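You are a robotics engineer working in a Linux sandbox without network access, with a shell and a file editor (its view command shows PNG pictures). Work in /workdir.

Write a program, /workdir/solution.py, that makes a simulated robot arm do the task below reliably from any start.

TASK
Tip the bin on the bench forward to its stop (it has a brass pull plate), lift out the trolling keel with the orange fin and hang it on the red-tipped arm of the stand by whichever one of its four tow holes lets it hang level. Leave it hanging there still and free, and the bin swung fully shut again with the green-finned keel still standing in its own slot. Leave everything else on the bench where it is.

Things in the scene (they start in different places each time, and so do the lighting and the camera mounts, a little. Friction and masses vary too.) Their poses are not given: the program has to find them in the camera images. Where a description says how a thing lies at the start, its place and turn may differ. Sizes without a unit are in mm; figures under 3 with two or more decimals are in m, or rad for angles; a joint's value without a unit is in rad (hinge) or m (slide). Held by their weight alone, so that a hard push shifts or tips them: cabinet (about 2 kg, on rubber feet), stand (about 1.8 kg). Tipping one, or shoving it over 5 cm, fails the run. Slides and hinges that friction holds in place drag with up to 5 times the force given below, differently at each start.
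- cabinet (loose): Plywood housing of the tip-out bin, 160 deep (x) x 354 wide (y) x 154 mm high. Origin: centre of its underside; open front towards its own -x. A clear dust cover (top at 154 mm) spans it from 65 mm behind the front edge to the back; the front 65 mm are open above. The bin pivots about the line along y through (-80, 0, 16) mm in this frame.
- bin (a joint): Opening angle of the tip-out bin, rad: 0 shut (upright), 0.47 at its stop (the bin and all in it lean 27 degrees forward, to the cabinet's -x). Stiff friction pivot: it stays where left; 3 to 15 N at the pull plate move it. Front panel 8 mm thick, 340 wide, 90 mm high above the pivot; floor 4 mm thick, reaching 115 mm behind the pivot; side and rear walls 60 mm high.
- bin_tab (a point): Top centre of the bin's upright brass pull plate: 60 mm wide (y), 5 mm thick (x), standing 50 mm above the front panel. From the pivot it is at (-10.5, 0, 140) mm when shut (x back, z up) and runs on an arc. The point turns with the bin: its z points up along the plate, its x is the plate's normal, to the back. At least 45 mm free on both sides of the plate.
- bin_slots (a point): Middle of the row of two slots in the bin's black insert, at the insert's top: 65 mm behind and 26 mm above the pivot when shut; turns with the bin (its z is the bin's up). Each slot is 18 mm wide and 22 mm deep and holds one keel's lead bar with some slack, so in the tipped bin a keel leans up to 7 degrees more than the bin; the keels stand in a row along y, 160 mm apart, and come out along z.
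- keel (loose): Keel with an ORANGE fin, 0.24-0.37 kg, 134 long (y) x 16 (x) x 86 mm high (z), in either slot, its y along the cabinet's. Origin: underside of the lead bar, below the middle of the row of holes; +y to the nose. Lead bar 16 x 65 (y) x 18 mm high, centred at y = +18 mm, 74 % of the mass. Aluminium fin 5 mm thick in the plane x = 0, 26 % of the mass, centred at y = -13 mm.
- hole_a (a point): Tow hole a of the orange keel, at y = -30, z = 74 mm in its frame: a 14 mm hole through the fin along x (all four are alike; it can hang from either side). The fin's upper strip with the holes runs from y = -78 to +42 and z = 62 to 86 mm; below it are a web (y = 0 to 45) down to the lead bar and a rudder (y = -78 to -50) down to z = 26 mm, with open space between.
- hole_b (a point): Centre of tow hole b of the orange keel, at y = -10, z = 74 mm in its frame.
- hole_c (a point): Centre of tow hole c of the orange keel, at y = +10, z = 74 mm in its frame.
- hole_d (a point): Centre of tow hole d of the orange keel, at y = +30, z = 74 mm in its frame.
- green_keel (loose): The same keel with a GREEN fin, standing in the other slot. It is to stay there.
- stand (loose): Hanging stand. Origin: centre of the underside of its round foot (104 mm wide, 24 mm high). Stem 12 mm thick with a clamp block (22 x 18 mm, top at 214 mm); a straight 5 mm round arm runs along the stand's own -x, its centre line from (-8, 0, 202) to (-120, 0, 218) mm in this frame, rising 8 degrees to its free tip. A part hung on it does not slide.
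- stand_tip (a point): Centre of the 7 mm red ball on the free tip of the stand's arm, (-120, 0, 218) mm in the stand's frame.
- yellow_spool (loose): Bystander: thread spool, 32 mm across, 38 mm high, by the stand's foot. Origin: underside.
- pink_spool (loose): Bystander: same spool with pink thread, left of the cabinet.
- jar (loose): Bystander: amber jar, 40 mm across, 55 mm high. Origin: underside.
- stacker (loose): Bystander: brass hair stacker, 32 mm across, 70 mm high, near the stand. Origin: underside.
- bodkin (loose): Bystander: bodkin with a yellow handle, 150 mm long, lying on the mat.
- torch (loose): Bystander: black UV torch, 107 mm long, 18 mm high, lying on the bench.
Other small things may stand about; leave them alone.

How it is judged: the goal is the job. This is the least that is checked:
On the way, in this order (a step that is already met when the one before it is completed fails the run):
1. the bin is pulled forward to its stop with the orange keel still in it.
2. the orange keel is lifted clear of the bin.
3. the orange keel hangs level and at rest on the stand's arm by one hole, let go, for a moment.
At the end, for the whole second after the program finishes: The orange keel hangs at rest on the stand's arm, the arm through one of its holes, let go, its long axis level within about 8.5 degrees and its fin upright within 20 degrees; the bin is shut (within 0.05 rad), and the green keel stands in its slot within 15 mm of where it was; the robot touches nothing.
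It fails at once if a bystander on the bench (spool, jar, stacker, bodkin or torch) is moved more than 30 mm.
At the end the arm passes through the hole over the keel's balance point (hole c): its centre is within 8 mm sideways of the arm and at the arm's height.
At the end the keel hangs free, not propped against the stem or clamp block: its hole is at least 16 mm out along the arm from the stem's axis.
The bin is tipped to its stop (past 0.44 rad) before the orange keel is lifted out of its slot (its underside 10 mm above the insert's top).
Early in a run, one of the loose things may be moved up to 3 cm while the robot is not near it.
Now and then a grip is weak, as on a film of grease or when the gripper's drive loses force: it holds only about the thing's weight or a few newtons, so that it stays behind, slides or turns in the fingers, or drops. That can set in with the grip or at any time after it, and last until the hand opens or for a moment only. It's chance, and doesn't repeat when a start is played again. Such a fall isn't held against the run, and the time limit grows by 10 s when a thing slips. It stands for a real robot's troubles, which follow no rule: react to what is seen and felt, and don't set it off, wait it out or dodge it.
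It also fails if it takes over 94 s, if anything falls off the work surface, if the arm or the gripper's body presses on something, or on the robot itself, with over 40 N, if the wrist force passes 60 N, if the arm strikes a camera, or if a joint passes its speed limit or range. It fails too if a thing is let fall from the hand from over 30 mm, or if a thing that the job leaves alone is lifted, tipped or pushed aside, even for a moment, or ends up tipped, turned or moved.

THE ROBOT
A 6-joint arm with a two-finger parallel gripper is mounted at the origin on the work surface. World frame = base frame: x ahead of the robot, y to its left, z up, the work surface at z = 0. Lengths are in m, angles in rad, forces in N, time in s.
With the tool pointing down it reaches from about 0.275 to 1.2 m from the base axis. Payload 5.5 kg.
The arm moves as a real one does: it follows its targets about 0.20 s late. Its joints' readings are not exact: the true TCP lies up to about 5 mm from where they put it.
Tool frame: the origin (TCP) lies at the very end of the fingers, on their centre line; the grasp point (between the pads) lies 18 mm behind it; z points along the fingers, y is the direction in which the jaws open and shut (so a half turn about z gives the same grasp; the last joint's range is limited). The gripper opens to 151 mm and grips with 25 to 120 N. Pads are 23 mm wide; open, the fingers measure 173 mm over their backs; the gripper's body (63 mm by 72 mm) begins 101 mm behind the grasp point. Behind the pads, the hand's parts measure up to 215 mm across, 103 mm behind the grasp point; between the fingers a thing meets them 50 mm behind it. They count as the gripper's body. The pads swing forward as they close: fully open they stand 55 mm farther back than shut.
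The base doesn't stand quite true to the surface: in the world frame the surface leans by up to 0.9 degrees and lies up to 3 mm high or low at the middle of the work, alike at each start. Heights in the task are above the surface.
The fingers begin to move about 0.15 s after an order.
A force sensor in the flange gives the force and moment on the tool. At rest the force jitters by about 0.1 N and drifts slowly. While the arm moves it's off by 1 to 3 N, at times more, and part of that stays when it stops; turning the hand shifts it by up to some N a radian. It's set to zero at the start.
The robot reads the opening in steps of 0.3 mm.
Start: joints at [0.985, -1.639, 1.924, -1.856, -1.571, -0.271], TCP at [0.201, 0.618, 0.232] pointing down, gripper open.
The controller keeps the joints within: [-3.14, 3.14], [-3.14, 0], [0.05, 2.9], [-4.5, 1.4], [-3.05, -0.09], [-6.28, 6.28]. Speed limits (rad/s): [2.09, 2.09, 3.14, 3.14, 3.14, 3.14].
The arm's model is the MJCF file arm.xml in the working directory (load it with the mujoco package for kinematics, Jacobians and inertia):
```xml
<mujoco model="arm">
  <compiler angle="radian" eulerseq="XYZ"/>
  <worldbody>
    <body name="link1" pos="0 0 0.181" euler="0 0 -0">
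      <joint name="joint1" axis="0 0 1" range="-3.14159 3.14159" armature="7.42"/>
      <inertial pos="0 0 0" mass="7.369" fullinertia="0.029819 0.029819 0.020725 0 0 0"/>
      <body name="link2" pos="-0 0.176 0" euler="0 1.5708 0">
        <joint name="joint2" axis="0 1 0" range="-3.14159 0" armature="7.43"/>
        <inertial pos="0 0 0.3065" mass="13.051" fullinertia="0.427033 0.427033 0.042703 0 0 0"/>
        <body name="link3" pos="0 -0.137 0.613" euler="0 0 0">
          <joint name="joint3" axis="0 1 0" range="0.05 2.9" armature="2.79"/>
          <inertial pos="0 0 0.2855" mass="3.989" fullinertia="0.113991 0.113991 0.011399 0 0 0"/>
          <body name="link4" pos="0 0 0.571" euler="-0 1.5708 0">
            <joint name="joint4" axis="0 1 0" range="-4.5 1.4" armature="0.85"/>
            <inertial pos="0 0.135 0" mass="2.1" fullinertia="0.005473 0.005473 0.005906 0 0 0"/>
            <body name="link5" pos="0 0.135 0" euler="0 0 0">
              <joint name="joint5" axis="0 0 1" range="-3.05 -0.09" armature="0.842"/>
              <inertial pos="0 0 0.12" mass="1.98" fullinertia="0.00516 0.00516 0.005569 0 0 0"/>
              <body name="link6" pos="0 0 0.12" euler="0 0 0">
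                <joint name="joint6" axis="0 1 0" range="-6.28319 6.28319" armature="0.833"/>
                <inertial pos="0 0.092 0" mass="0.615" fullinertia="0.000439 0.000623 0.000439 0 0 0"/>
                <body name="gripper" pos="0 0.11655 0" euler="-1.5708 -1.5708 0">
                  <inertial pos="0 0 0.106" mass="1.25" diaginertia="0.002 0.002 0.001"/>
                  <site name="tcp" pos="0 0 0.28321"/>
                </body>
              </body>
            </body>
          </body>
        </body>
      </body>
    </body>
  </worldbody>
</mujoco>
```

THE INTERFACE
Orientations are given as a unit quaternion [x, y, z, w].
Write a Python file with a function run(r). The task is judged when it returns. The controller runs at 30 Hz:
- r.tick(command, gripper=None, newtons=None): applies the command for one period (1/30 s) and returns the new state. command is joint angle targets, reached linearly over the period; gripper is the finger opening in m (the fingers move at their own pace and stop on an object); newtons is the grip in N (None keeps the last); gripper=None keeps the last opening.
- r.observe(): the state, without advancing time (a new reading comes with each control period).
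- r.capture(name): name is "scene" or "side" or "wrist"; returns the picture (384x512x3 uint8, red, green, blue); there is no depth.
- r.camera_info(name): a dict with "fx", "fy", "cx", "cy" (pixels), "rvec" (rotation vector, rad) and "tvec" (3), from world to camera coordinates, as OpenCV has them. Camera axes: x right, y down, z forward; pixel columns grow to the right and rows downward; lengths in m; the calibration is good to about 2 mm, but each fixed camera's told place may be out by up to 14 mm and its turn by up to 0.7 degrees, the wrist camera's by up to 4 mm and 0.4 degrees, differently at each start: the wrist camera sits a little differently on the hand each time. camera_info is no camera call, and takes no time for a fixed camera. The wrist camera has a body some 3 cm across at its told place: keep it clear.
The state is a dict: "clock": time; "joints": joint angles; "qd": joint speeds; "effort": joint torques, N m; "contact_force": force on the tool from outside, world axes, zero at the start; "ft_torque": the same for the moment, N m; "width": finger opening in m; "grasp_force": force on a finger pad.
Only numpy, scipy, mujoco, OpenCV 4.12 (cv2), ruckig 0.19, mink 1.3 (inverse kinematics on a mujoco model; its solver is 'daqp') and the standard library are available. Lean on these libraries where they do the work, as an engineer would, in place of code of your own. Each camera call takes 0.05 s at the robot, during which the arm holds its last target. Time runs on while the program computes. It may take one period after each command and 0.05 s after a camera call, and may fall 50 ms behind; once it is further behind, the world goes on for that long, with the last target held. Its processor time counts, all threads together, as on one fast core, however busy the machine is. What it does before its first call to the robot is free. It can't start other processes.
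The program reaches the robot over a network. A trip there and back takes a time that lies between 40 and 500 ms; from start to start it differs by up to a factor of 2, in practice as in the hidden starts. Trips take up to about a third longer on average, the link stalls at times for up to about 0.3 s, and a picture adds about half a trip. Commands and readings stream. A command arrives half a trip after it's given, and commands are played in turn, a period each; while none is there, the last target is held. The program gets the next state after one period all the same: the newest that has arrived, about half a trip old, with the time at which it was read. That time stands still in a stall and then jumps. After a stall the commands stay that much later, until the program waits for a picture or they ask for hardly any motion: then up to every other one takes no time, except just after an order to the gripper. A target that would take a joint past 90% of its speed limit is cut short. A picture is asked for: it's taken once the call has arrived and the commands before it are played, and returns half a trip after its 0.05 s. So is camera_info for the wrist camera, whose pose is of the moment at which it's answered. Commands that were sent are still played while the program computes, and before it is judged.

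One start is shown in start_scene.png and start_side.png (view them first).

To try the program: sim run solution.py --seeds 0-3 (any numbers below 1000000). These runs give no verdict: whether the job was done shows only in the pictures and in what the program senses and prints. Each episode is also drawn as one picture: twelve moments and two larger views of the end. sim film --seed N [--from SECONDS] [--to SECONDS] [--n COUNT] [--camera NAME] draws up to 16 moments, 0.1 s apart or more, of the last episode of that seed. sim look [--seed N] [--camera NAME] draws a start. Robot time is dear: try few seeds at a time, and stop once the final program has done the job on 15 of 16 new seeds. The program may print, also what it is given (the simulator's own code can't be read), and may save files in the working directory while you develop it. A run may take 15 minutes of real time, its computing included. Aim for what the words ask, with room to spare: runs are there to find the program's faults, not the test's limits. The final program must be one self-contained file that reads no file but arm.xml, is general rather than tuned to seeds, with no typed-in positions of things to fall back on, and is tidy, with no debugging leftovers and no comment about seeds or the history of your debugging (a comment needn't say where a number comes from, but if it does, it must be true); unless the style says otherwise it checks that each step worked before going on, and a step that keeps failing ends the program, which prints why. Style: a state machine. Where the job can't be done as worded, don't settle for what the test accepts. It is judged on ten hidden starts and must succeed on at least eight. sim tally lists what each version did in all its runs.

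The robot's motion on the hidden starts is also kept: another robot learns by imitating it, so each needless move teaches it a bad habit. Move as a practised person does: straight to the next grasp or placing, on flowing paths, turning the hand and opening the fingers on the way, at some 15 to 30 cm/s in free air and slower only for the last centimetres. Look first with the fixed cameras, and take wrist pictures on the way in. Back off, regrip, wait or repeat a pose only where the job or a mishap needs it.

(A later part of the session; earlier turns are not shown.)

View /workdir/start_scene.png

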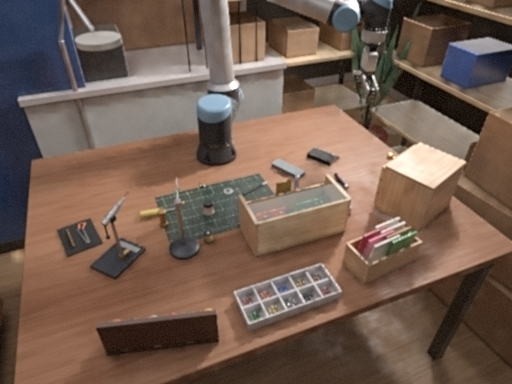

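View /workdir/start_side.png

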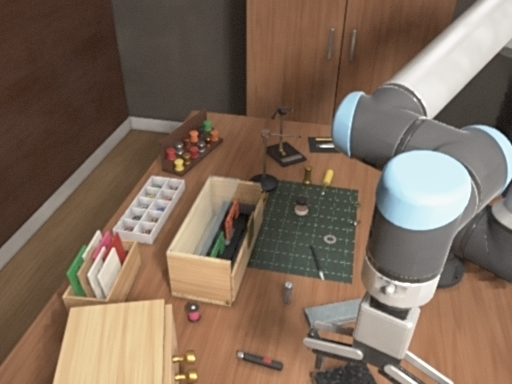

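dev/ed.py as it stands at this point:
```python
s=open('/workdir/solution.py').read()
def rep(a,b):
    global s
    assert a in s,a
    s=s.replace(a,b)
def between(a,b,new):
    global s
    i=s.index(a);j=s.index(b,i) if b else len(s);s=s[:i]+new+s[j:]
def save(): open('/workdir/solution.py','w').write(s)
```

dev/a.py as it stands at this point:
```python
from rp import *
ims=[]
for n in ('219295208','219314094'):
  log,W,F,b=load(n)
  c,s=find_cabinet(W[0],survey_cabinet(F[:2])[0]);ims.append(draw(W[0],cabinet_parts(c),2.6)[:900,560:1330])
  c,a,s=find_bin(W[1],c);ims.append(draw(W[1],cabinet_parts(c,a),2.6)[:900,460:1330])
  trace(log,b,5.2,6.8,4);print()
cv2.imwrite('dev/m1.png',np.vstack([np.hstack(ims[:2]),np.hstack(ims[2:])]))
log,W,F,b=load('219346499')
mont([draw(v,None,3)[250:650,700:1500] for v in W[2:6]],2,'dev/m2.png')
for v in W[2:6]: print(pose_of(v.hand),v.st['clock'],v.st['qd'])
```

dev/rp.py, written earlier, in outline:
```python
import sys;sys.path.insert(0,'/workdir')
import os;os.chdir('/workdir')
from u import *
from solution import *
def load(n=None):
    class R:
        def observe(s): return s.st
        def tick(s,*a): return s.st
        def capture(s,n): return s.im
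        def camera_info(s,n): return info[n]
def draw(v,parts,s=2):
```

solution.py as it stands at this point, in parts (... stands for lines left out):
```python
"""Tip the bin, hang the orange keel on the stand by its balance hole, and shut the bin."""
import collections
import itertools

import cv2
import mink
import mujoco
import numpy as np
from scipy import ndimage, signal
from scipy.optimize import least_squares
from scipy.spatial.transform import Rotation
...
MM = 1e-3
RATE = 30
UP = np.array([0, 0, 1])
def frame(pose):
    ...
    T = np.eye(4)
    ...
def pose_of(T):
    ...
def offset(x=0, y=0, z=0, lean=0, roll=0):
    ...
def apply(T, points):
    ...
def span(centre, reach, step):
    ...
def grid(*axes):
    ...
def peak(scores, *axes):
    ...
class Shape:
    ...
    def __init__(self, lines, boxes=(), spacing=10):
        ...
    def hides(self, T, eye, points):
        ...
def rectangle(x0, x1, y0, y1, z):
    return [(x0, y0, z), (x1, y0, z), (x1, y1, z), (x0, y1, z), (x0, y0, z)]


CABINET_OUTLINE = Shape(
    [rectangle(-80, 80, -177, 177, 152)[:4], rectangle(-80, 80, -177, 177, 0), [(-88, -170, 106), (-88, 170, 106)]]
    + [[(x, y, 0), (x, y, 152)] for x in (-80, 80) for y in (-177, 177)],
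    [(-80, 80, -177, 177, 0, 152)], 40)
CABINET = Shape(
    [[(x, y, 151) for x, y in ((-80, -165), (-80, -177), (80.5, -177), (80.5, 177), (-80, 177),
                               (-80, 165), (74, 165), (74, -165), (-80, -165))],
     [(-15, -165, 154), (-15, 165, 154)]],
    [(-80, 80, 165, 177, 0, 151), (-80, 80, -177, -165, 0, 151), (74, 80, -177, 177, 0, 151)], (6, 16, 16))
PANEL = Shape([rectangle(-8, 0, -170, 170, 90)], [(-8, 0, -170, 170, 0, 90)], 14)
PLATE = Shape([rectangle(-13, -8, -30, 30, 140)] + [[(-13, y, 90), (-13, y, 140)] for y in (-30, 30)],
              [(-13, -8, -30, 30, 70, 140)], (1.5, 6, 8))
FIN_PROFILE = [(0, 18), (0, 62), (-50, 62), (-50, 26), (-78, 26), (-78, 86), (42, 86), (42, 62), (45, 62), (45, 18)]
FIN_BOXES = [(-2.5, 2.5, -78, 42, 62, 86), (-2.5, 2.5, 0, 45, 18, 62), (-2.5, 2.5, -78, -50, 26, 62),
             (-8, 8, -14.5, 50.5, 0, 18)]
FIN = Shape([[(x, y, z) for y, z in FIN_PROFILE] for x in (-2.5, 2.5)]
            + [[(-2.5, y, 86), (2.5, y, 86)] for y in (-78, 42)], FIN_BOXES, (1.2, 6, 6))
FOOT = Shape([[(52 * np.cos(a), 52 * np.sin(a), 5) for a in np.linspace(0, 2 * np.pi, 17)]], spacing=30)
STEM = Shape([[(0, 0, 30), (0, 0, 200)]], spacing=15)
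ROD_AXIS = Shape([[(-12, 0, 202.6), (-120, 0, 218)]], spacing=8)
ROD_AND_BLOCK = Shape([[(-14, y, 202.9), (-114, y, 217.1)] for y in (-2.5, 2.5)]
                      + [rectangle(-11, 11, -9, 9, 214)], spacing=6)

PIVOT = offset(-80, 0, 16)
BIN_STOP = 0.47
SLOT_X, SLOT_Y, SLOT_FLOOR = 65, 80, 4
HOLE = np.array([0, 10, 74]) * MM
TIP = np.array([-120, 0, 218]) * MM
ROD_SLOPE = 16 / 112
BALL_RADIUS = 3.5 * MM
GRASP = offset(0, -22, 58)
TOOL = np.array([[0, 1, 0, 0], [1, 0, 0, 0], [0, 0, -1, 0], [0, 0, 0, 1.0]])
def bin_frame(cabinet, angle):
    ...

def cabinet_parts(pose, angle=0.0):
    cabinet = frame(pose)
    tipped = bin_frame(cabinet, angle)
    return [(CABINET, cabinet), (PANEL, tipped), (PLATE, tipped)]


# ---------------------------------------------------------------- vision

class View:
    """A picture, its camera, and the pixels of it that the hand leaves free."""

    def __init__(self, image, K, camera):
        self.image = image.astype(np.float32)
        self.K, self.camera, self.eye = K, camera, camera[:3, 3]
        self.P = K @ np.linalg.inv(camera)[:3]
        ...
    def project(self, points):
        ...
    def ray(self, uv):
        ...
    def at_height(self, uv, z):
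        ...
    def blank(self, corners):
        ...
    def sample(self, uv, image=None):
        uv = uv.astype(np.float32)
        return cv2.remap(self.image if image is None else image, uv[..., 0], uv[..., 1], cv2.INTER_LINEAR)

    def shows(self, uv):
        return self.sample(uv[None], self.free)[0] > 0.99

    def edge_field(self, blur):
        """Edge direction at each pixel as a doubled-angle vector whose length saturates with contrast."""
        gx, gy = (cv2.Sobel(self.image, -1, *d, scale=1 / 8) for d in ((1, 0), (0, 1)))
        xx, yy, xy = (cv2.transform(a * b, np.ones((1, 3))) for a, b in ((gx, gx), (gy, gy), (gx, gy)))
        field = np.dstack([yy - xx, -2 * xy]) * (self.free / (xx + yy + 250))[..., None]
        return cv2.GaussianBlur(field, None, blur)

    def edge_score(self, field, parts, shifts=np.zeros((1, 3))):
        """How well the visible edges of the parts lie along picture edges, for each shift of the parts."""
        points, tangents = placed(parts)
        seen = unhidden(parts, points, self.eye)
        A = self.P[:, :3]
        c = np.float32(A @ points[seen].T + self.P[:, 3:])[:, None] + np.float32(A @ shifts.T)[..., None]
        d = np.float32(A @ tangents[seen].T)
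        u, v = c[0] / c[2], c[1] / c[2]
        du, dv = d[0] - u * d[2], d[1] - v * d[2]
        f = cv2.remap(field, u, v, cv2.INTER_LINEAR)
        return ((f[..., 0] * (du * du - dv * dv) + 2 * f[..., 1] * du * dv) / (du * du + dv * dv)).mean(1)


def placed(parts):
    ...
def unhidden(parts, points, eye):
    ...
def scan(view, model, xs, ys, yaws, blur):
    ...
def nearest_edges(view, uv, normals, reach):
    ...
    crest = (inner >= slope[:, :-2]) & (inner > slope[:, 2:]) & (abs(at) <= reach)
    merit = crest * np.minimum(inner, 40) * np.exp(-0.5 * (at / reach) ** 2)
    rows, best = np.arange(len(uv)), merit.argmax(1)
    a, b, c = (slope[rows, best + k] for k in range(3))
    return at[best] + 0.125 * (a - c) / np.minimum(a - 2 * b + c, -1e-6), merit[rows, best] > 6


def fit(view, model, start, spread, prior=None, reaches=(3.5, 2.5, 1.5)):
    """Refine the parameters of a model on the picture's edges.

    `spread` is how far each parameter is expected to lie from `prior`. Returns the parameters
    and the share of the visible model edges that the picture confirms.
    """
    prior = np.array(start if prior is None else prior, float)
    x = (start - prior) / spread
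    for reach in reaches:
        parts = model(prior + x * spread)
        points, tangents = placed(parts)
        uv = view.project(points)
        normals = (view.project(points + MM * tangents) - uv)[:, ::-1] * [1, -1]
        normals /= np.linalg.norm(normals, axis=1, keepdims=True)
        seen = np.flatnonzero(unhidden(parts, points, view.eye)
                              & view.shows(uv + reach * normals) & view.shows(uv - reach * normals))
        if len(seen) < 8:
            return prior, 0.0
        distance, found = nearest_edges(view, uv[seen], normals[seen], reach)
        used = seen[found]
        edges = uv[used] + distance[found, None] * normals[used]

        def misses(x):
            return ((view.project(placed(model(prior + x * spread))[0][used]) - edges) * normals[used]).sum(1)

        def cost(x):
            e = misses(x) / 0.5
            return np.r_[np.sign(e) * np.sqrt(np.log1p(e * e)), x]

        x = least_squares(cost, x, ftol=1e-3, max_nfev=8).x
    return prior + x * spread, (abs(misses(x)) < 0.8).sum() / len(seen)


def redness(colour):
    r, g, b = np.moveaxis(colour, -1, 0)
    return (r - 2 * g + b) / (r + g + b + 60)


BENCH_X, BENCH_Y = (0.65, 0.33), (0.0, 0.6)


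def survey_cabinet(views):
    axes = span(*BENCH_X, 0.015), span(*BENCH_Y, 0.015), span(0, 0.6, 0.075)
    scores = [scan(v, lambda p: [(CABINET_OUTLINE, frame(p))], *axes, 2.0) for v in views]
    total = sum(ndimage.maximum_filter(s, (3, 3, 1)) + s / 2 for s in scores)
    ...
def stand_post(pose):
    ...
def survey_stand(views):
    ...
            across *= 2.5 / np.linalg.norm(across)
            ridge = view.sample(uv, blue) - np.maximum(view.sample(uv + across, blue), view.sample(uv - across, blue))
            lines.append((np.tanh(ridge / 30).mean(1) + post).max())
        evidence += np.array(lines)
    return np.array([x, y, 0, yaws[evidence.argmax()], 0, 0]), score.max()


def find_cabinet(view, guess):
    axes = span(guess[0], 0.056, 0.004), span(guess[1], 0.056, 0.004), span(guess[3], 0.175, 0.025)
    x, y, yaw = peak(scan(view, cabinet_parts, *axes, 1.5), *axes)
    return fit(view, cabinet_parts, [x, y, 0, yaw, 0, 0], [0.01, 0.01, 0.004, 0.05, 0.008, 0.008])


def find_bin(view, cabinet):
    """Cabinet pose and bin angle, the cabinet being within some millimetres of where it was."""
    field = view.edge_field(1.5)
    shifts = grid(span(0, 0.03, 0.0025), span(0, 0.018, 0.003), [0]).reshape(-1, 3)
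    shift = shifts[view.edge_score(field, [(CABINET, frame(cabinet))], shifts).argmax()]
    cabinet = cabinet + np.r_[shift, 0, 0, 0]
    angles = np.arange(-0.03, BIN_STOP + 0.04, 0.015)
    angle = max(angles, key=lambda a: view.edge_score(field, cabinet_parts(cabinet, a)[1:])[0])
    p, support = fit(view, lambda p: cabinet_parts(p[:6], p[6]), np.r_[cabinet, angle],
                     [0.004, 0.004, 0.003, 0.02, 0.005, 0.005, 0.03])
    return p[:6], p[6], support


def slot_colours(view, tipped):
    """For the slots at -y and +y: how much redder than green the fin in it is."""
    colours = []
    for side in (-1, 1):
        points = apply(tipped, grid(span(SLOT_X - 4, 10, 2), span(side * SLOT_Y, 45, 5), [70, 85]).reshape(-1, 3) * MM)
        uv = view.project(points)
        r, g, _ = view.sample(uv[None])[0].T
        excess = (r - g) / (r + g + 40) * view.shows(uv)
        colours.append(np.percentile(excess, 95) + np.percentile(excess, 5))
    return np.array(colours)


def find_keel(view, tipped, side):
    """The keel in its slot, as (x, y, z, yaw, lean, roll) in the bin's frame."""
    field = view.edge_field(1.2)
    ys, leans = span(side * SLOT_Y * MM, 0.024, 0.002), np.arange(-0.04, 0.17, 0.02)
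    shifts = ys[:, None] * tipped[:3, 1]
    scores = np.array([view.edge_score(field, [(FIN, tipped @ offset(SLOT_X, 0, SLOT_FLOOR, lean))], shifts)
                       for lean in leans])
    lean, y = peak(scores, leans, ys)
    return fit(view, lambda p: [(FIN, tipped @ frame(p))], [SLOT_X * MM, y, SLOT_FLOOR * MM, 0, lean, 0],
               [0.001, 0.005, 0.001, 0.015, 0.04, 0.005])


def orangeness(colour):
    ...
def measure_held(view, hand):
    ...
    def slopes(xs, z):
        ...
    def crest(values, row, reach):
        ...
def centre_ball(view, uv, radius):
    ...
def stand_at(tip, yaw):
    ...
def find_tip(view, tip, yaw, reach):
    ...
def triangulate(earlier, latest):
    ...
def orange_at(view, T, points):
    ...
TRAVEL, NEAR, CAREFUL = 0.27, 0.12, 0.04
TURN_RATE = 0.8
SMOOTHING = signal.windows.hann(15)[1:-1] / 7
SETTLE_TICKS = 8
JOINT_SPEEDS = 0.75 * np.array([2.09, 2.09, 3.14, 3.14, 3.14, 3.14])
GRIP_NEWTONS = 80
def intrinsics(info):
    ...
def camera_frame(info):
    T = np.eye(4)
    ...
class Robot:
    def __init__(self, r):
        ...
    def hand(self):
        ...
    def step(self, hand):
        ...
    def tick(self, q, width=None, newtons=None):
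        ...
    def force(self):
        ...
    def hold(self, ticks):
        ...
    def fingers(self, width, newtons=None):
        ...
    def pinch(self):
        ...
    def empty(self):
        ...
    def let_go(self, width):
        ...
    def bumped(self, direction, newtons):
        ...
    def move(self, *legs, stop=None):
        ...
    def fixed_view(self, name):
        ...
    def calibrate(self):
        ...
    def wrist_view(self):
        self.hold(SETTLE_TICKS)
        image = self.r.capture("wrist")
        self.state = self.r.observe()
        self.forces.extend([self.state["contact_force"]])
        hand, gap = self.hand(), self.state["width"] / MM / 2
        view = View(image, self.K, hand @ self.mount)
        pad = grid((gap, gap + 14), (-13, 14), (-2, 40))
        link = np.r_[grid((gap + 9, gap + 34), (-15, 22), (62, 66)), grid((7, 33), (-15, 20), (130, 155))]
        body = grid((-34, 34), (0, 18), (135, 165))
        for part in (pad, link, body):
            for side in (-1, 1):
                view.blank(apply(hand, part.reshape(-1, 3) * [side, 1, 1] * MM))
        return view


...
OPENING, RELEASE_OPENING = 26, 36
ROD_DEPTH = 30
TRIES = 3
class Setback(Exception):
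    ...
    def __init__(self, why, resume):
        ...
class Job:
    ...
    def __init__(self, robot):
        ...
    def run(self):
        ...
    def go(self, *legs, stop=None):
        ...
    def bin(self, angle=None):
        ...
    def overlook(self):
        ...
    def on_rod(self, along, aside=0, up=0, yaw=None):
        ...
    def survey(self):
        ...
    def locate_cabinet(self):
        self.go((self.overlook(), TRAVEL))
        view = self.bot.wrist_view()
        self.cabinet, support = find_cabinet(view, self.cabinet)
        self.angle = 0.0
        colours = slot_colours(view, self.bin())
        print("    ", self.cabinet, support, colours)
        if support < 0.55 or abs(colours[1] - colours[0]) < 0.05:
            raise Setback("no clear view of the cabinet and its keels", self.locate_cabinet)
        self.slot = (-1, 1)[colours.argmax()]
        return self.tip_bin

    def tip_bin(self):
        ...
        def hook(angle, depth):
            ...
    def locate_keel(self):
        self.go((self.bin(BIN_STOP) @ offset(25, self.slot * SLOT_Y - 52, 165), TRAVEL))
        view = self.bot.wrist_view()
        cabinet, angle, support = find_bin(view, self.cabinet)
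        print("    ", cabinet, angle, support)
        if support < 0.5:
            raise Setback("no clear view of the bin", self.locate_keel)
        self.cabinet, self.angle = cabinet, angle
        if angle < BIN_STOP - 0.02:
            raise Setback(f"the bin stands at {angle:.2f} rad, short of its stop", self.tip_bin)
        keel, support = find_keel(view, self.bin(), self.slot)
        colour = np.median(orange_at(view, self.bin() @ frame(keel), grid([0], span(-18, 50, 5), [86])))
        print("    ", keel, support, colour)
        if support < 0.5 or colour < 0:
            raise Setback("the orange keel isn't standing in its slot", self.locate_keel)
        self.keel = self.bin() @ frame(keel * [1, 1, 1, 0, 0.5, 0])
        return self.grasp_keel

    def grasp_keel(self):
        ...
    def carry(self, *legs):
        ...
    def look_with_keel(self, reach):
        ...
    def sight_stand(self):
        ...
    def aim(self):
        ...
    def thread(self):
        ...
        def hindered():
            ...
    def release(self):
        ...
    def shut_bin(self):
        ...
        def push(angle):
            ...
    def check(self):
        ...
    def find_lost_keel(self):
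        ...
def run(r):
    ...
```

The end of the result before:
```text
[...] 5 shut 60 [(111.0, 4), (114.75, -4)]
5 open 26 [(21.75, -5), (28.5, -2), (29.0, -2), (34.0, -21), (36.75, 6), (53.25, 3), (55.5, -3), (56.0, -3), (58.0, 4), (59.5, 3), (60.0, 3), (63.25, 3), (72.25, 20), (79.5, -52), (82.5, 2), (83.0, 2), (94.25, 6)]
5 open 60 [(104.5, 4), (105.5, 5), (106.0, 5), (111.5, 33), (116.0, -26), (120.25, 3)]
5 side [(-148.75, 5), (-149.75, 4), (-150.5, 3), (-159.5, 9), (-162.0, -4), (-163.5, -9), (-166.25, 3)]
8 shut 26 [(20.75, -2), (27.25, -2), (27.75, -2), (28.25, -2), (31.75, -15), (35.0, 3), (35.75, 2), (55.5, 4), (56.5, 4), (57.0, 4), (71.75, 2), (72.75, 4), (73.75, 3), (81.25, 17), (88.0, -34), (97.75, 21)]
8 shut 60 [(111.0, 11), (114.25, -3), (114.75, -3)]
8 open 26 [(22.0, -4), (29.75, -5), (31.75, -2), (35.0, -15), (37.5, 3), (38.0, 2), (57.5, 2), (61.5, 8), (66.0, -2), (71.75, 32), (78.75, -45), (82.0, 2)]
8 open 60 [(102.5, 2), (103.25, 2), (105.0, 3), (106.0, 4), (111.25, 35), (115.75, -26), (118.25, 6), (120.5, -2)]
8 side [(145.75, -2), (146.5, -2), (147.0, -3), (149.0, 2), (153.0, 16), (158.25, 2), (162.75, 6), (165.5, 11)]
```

```bash
cd /workdir/dev; python - <<'E'
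from ed import *
between("CABINET = Shape(","PLATE = Shape(",'''CABINET = Shape(
    [[(x, y, 151) for x, y in ((74, -165), (-80, -165), (-80, -177), (80.5, -177), (80.5, 177), (-80, 177),
                               (-80, 165), (74, 165))],
     [(-15, -165, 154), (-15, 165, 154)]]
    + [[(-80, y, 30), (-80, y, 151)] for y in (-165, 165)],
    [(-80, 80, 165, 177, 0, 151), (-80, 80, -177, -165, 0, 151), (74, 80, -177, 177, 0, 151)], (8, 14, 14))
TRAY = Shape(
    [rectangle(-8.3, 0.3, -170, 170, 90)] + [[(x, -158, z), (x, 158, z)] for x, z in ((111, 60), (115.5, 60), (35, 26))],
    [(-8, 0, -170, 170, 0, 90), (111, 115, -162, 162, 0, 60)], 18)
''')
rep("(PANEL, tipped)","(TRAY, tipped)")
between("def find_cabinet(","def slot_colours(",'''def find_cabinet(view, guess):
    """Pose of the cabinet with its bin shut, from a guess that may be some centimetres out."""
    axes = span(guess[0], 0.056, 0.0035), span(guess[1], 0.056, 0.0035), span(guess[3], 0.175, 0.025)
    x, y, yaw = peak(scan(view, cabinet_parts, *axes, 1.3), *axes)
    return fit(view, cabinet_parts, [x, y, 0, yaw, 0, 0], CABINET_SPREAD)


def find_bin(view, cabinet):
    """Cabinet pose and bin angle, the cabinet being about where it was."""
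    field, cabinet = view.edge_field(1.2), np.r_[cabinet[:4], 0, 0]
    shifts = grid(span(0, 0.026, 0.002), span(0, 0.016, 0.004), [0]).reshape(-1, 3) @ frame(cabinet)[:3, :3].T
    angles = np.arange(0, BIN_STOP + 0.02, 0.02)
    scores = np.array([view.edge_score(field, cabinet_parts(cabinet, a), shifts) for a in angles])
    angle, shift = peak(scores, angles, shifts)
    p, support = fit(view, lambda p: cabinet_parts(p[:6], p[6]), np.r_[cabinet[:3] + shift, cabinet[3:], angle],
                     [*CABINET_SPREAD, 0.03])
    return p[:6], p[6], support


''')
rep("BENCH_X, BENCH_Y =","CABINET_SPREAD = [0.01, 0.01, 0.002, 0.05, 0.002, 0.005]\nBENCH_X, BENCH_Y =")
save()
E
cd ..; cat > dev/b2.py <<'E'
from rp import *
import time
for n in sys.argv[1:] or '2183930 2187095 219259351 219310126 219307609 219310439 219295208 219314094 219346499'.split():
    log,W,F,b=load(n);g=survey_cabinet(F[:2])[0];t=time.time();c,s=find_cabinet(W[0],g);print(n,c,round(s,2),round(time.time()-t,2))
    sd=(-1,1)[slot_colours(W[0],bin_frame(frame(c),0)).argmax()]
    for v in W[1:]:
        if np.linalg.norm(v.hand[:2,3]-c[:2])<.24:
            t=time.time();c,a,s=find_bin(v,c);print('         ',c,round(a,3),round(s,2),round(time.time()-t,2),end=' ')
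            if a>.3: k,s=find_keel(v,bin_frame(frame(c),a),sd);print(k,round(s,2),(apply(frame(k),HOLE)*1000).round(1),end='')
            print()
E
python dev/b2.py
```

```text
2183930 [ 0.6009  0.1086  0.0007  0.2323  0.0037 -0.0046] 0.69 0.11
          [ 0.5968  0.1081  0.0011  0.2296 -0.0043 -0.0073] 0.442 0.8 0.08 [ 0.0635 -0.0723  0.0033 -0.003  -0.0307 -0.0047] 0.81 [ 65.8 -62.   77.2]
          [ 0.5979  0.1098  0.0012  0.2347 -0.0034  0.0022] 0.457 0.72 0.07 [ 0.0661 -0.08    0.004  -0.0022  0.0149 -0.0008] 0.68 [ 65. -70.  78.]
          [ 0.5975  0.1086  0.0018  0.2299  0.0031 -0.003 ] -0.001 0.7 0.07 
2187095 [ 0.5608  0.0182  0.0001 -0.1557  0.0029 -0.0008] 0.73 0.12
          [ 0.5569  0.0318  0.0004 -0.1496 -0.0021  0.003 ] 0.442 0.65 0.08 [ 0.0635 -0.0672  0.0051 -0.0029  0.0021 -0.0048] 0.77 [ 63.4 -56.9  79. ]
          [ 0.5572  0.0314  0.0013 -0.1617  0.0043 -0.0046] -0.003 0.84 0.07 
219259351 [ 0.5607  0.0181  0.0001 -0.156   0.0027 -0.001 ] 0.71 0.11
          [ 0.558   0.0332  0.0026 -0.1488 -0.002   0.0048] 0.463 0.76 0.07 [ 0.0634 -0.0691  0.0049 -0.0054 -0.0322 -0.0111] 0.8 [ 65.9 -58.3  78.8]
          [ 0.5597  0.0322  0.0016 -0.1588  0.0044  0.0003] -0.007 0.83 0.07 
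219310126 [ 0.624   0.1659  0.0011  0.0668 -0.0007 -0.0028] 0.85 0.11
          [ 0.6208  0.165   0.0015  0.0593 -0.0042 -0.0104] 0.463 0.77 0.07 [ 0.0633 -0.0718  0.0055 -0.0013 -0.0341 -0.0036] 0.8 [ 65.9 -61.6  79.4]
          [ 0.6212  0.1662  0.002   0.0637 -0.0003 -0.0024] -0.004 0.9 0.07 
219307609 [ 0.6622  0.1194 -0.0022  0.0728  0.0018 -0.0111] 0.79 0.12
          [ 0.6574  0.1205 -0.0015  0.0705 -0.0035 -0.0131] 0.46 0.6 0.08 [ 0.0638 -0.0709  0.0047 -0.0026 -0.0245 -0.0031] 0.77 [ 65.6 -60.7  78.6]
          [ 0.6609  0.1208 -0.0017  0.0726  0.0019 -0.0095] -0.008 0.89 0.07 
219310439 [ 0.5581  0.2194 -0.0013  0.1765  0.0035 -0.0121] 0.84 0.11
          [ 0.5536  0.2194  0.0003  0.1812 -0.0044 -0.0013] 0.464 0.8 0.08 [ 0.0626 -0.0721  0.0055  0.0007 -0.0387 -0.0039] 0.8 [ 65.4 -61.8  79.4]
          [ 0.5566  0.2192 -0.0008  0.1765  0.0054 -0.0022] -0.004 0.9 0.07 
219295208 [ 0.5911  0.0846  0.0033 -0.0197  0.0006 -0.0129] 0.48 0.11
          [ 0.5888  0.0915  0.0036 -0.0305 -0.0022 -0.0066] 0.461 0.84 0.06 [ 0.0631  0.0905  0.0055 -0.0002 -0.0381 -0.0012] 0.8 [ 65.9 100.5  79.5]
          [ 0.585   0.0917  0.0035 -0.0325 -0.0018 -0.008 ] 0.464 0.85 0.06 [ 0.0632  0.0903  0.0056  0.0016 -0.0369 -0.0037] 0.87 [ 65.9 100.5  79.5]
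          [ 0.5817  0.0919  0.0036 -0.0328 -0.0022 -0.0078] 0.464 0.83 0.06 [ 0.0629  0.0904  0.0058  0.0017 -0.0387 -0.0041] 0.89 [ 65.7 100.7  79.7]
219314094 [ 0.6814  0.1995  0.0002 -0.0858  0.0029  0.0033] 0.62 0.12
          [ 0.6758  0.2041  0.0019 -0.0972 -0.0024 -0.013 ] 0.451 0.71 0.08 [ 0.0646 -0.0708  0.0061  0.0006 -0.0109 -0.0027] 0.83 [ 65.4 -60.6  80. ]
          [ 0.6682  0.2031 -0.0011 -0.1058 -0.0004 -0.013 ] 0.399 0.56 0.08 [ 0.0663 -0.0691  0.0048  0.0116 -0.0002 -0.0034] 0.77 [ 66.2 -58.9  78.7]
          [ 0.6649  0.2048  0.0024 -0.095  -0.0044 -0.012 ] 0.453 0.76 0.08 [ 0.0643 -0.0705  0.0053  0.0003 -0.0154 -0.0044] 0.83 [ 65.4 -60.2  79.2]
219346499 [0.6537 0.1544 0.0021 0.1557 0.0012 0.0008] 0.59 0.11
          [ 0.6509  0.1611  0.002   0.1524 -0.0039 -0.0041] 0.473 0.85 0.06 [ 0.0626  0.0891  0.0051 -0.0022 -0.0419 -0.0043] 0.8 [65.7 99.5 79. ]
          [ 0.6514  0.1592  0.0019  0.1549  0.0042 -0.0038] -0.003 0.77 0.07
```

```bash
cd /workdir/dev; python - <<'E'
from ed import *
rep("def fit(view, model, start, spread, prior=None, reaches=(3.5, 2.5, 1.5)):",'''def outline(view, parts):
    """Pixels and normals of the model's edge samples, and which of them aren't hidden by the model."""
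    points, tangents = placed(parts)
    uv = view.project(points)
    normals = (view.project(points + MM * tangents) - uv)[:, ::-1] * [1, -1]
    return uv, normals / np.linalg.norm(normals, axis=1, keepdims=True), unhidden(parts, points, view.eye)


def anneal(view, model, start, spread):
    """Random search for the best edge score, so that a fit doesn't settle on a neighbouring edge.

    Returns the parameters' offsets from `start` in units of `spread`.
    """
    uv, normals, seen = outline(view, model(start))
    motion = np.float32([view.project(placed(model(start + step))[0])[seen] - uv[seen] for step in np.diag(spread)])
    nu, nv = np.float32(normals[seen].T)
    rng = np.random.default_rng(0)
    best = np.zeros((1, len(spread)), np.float32)
    for scatter, blur in ((1.0, 1.6), (0.5, 1.3), (0.3, 1.0), (0.2, 0.7), (0.1, 0.7), (0.05, 0.7)):
        x = np.r_[best, rng.choice(best, 1000) + scatter * rng.standard_normal((1000, len(spread)), np.float32)]
        field = view.sample(np.float32(uv[seen]) + np.tensordot(x, motion, 1), view.edge_field(blur))
        score = field[..., 0] @ (nv * nv - nu * nu) - field[..., 1] @ (2 * nu * nv)
        best = x[np.argsort(0.25 * (x * x).sum(1) - score)[:40]]
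    return best[0]


def fit(view, model, start, spread):''')
between("    prior = np.array(start if","        distance, found = nearest_edges(view, uv[seen]",'''    prior, spread = np.array(start, float), np.array(spread)
    x = anneal(view, model, prior, spread)
    for reach in (1.5, 1.5):
        uv, normals, seen = outline(view, model(prior + x * spread))
        seen = np.flatnonzero(seen & view.shows(uv + reach * normals) & view.shows(uv - reach * normals))
        if len(seen) < 8:
            return prior, 0.0
''')
rep("to lie from `prior`","to lie from `start`")
between("    def edge_field(","    def edge_score(",'''    @functools.cached_property
    def edges(self):
        """Edge direction at each pixel, as a doubled-angle vector whose length saturates with contrast."""
        gx, gy = (cv2.Sobel(self.image, -1, *d, scale=1 / 8) for d in ((1, 0), (0, 1)))
        xx, yy, xy = (cv2.transform(a * b, np.ones((1, 3))) for a, b in ((gx, gx), (gy, gy), (gx, gy)))
        return np.dstack([yy - xx, -2 * xy]) * (self.free / (xx + yy + 250))[..., None]

    def edge_field(self, blur):
        return cv2.GaussianBlur(self.edges, None, blur)

''')
rep("import itertools","import functools\nimport itertools")
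rep("CABINET_SPREAD = [0.01, 0.01, 0.002, 0.05, 0.002, 0.005]","CABINET_SPREAD = [0.003, 0.005, 0.003, 0.015, 0.003, 0.007]")
rep("[*CABINET_SPREAD, 0.03]","[*CABINET_SPREAD, 0.02]")
rep("[0.001, 0.005, 0.001, 0.015, 0.04, 0.005]","[0.0015, 0.003, 0.0015, 0.01, 0.02, 0.005]")
rep('''    x, y, yaw = peak(scan(view, cabinet_parts, *axes, 1.3), *axes)
    return fit(view, cabinet_parts,''','''    x, y, yaw = peak(scan(view, stocked_cabinet, *axes, 1.3), *axes)
    return fit(view, stocked_cabinet,''')
rep("\n\n# ---------------------------------------------------------------- vision",'''

def stocked_cabinet(pose):
    """The shut cabinet with a keel in each slot."""
    parts = cabinet_parts(pose)
    return parts + [(FIN_TOP, parts[1][1] @ offset(SLOT_X, y, SLOT_FLOOR)) for y in SLOT_YS]


# ---------------------------------------------------------------- vision''')
rep("FOOT = Shape(","FIN_TOP = Shape([rectangle(-2, 3, -78, 42, 86)] + [[(-2.5, y, 26), (-2.5, y, 62)] for y in (-78, -50, 0, 45)],\n                spacing=(2, 20, 12))\nFOOT = Shape(")
rep("SLOT_X, SLOT_Y, SLOT_FLOOR = 65, 80, 4","SLOT_X, SLOT_YS, SLOT_FLOOR = 65, (-70, 90), 4")
rep("for side in (-1, 1):\n        points","for y in SLOT_YS:\n        points")
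rep("span(side * SLOT_Y, 45, 5)","span(y, 45, 5)")
rep("def find_keel(view, tipped, side)","def find_keel(view, tipped, slot_y)")
rep("span(side * SLOT_Y * MM, 0.024, 0.002)","span(slot_y * MM, 0.02, 0.002)")
rep("self.slot = (-1, 1)[","self.slot = SLOT_YS[")
rep("self.slot * SLOT_Y - 52","self.slot - 62")
save()
E
cd ..; sed -i 's/sd=(-1,1)\[/sd=SLOT_YS[/' dev/b2.py; OMP_NUM_THREADS=1 python dev/b2.py
```

```text
2183930 [ 0.6012  0.1088  0.0007  0.2327  0.006  -0.0048] 0.64 0.16
          [ 0.5961  0.1079  0.0014  0.2305 -0.0074 -0.0075] 0.442 0.83 0.1 [ 0.0638 -0.0723  0.0025 -0.0033 -0.0282 -0.0047] 0.82 [ 65.9 -62.   76.4]
          [ 0.5977  0.109   0.0003  0.2287 -0.0089 -0.008 ] 0.45 0.91 0.1 [ 0.0626 -0.0789  0.0035 -0.004  -0.0177  0.0005] 0.88 [ 63.9 -69.   77.5]
          [ 0.5979  0.1085  0.0016  0.2298  0.005  -0.0036] -0.0 0.7 0.09 
2187095 [ 0.5625  0.0314  0.0006 -0.1595  0.0029 -0.0082] 0.78 0.15
          [ 0.5593  0.0315 -0.0012 -0.1649 -0.0006 -0.0102] 0.488 0.83 0.11 [ 0.0624 -0.0693  0.0043  0.0044 -0.0491 -0.0008] 0.74 [ 66.  -59.3  78.2]
          [ 0.5576  0.0312  0.0011 -0.162   0.0067 -0.0054] -0.003 0.86 0.09 
219259351 [ 0.5627  0.0319  0.0006 -0.1588  0.0034 -0.0065] 0.78 0.15
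          [ 0.5581  0.0329  0.0022 -0.1579 -0.0038 -0.0055] 0.464 0.81 0.1 [ 0.0636 -0.07    0.0057 -0.0031 -0.0304 -0.0063] 0.83 [ 65.9 -59.5  79.6]
          [ 0.5592  0.0295  0.0022 -0.1653  0.0066 -0.0121] -0.007 0.87 0.09 
219310126 [ 0.6238  0.1664  0.0015  0.0647 -0.0013 -0.0067] 0.76 0.15
          [ 0.6206  0.1647  0.0012  0.0584 -0.0081 -0.012 ] 0.466 0.78 0.1 [ 0.0633 -0.0717  0.006  -0.0005 -0.0335 -0.0027] 0.81 [ 65.8 -61.5  79.9]
          [ 0.6212  0.1663  0.002   0.0638 -0.0005 -0.0023] -0.004 0.9 0.09 
219307609 [ 0.6618  0.1205 -0.0014  0.0691  0.0023 -0.0195] 0.7 0.15
          [ 0.6557  0.1217  0.0018  0.0747  0.0013 -0.0073] 0.451 0.7 0.1 [ 0.0641 -0.0714  0.0053 -0.0033 -0.0131 -0.0029] 0.76 [ 65.1 -61.2  79.3]
          [ 0.6609  0.1207 -0.0017  0.0724  0.0025 -0.0099] -0.008 0.9 0.09 
219310439 [ 0.5582  0.2196 -0.0012  0.1753  0.0047 -0.0142] 0.74 0.16
          [ 0.5536  0.2191  0.      0.1806 -0.0065 -0.0026] 0.466 0.81 0.11 [ 0.0626 -0.0718  0.0072  0.0007 -0.0358 -0.0019] 0.84 [ 65.2 -61.7  81.1]
          [ 0.5568  0.2193 -0.0008  0.1767  0.008  -0.0017] -0.005 0.91 0.09 
219295208 [ 0.5891  0.089   0.0082 -0.0312 -0.0083 -0.0122] 0.68 0.16
          [ 0.581   0.0898  0.0089 -0.0319  0.0002 -0.012 ] 0.252 0.7 0.08 
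          [ 0.5774  0.0904  0.0085 -0.0311 -0.0025 -0.0104] 0.269 0.68 0.08 
          [ 0.5739  0.0907  0.0088 -0.0305 -0.0037 -0.0094] 0.269 0.7 0.08 
219314094 [ 0.6813  0.2056  0.0016 -0.093   0.0018 -0.0118] 0.61 0.16
          [ 0.6756  0.2039  0.0019 -0.0975 -0.0041 -0.0144] 0.453 0.71 0.11 [ 0.0646 -0.0706  0.007  -0.0002 -0.0097 -0.0016] 0.87 [ 65.3 -60.4  81. ]
          [ 0.6686  0.2023 -0.002  -0.1009  0.0023 -0.0154] 0.401 0.62 0.11 [ 0.0661 -0.0685  0.0057  0.0058 -0.0034 -0.0034] 0.77 [ 66.3 -58.3  79.7]
          [ 0.6614  0.2031 -0.0007 -0.0974  0.0016 -0.0125] 0.391 0.59 0.1 [ 0.0665 -0.0686  0.0048  0.0034  0.0015 -0.003 ] 0.77 [ 66.3 -58.4  78.7]
219346499 [ 0.6534  0.1581  0.001   0.1574  0.0022 -0.0024] 0.59 0.16
          [ 0.6509  0.161   0.0019  0.1525 -0.0057 -0.0046] 0.475 0.86 0.08 [ 0.0624  0.0891  0.0059 -0.0006 -0.0428 -0.0034] 0.83 [65.6 99.4 79.8]
          [ 0.6516  0.1593  0.0018  0.1552  0.0061 -0.004 ] -0.004 0.79 0.09
```

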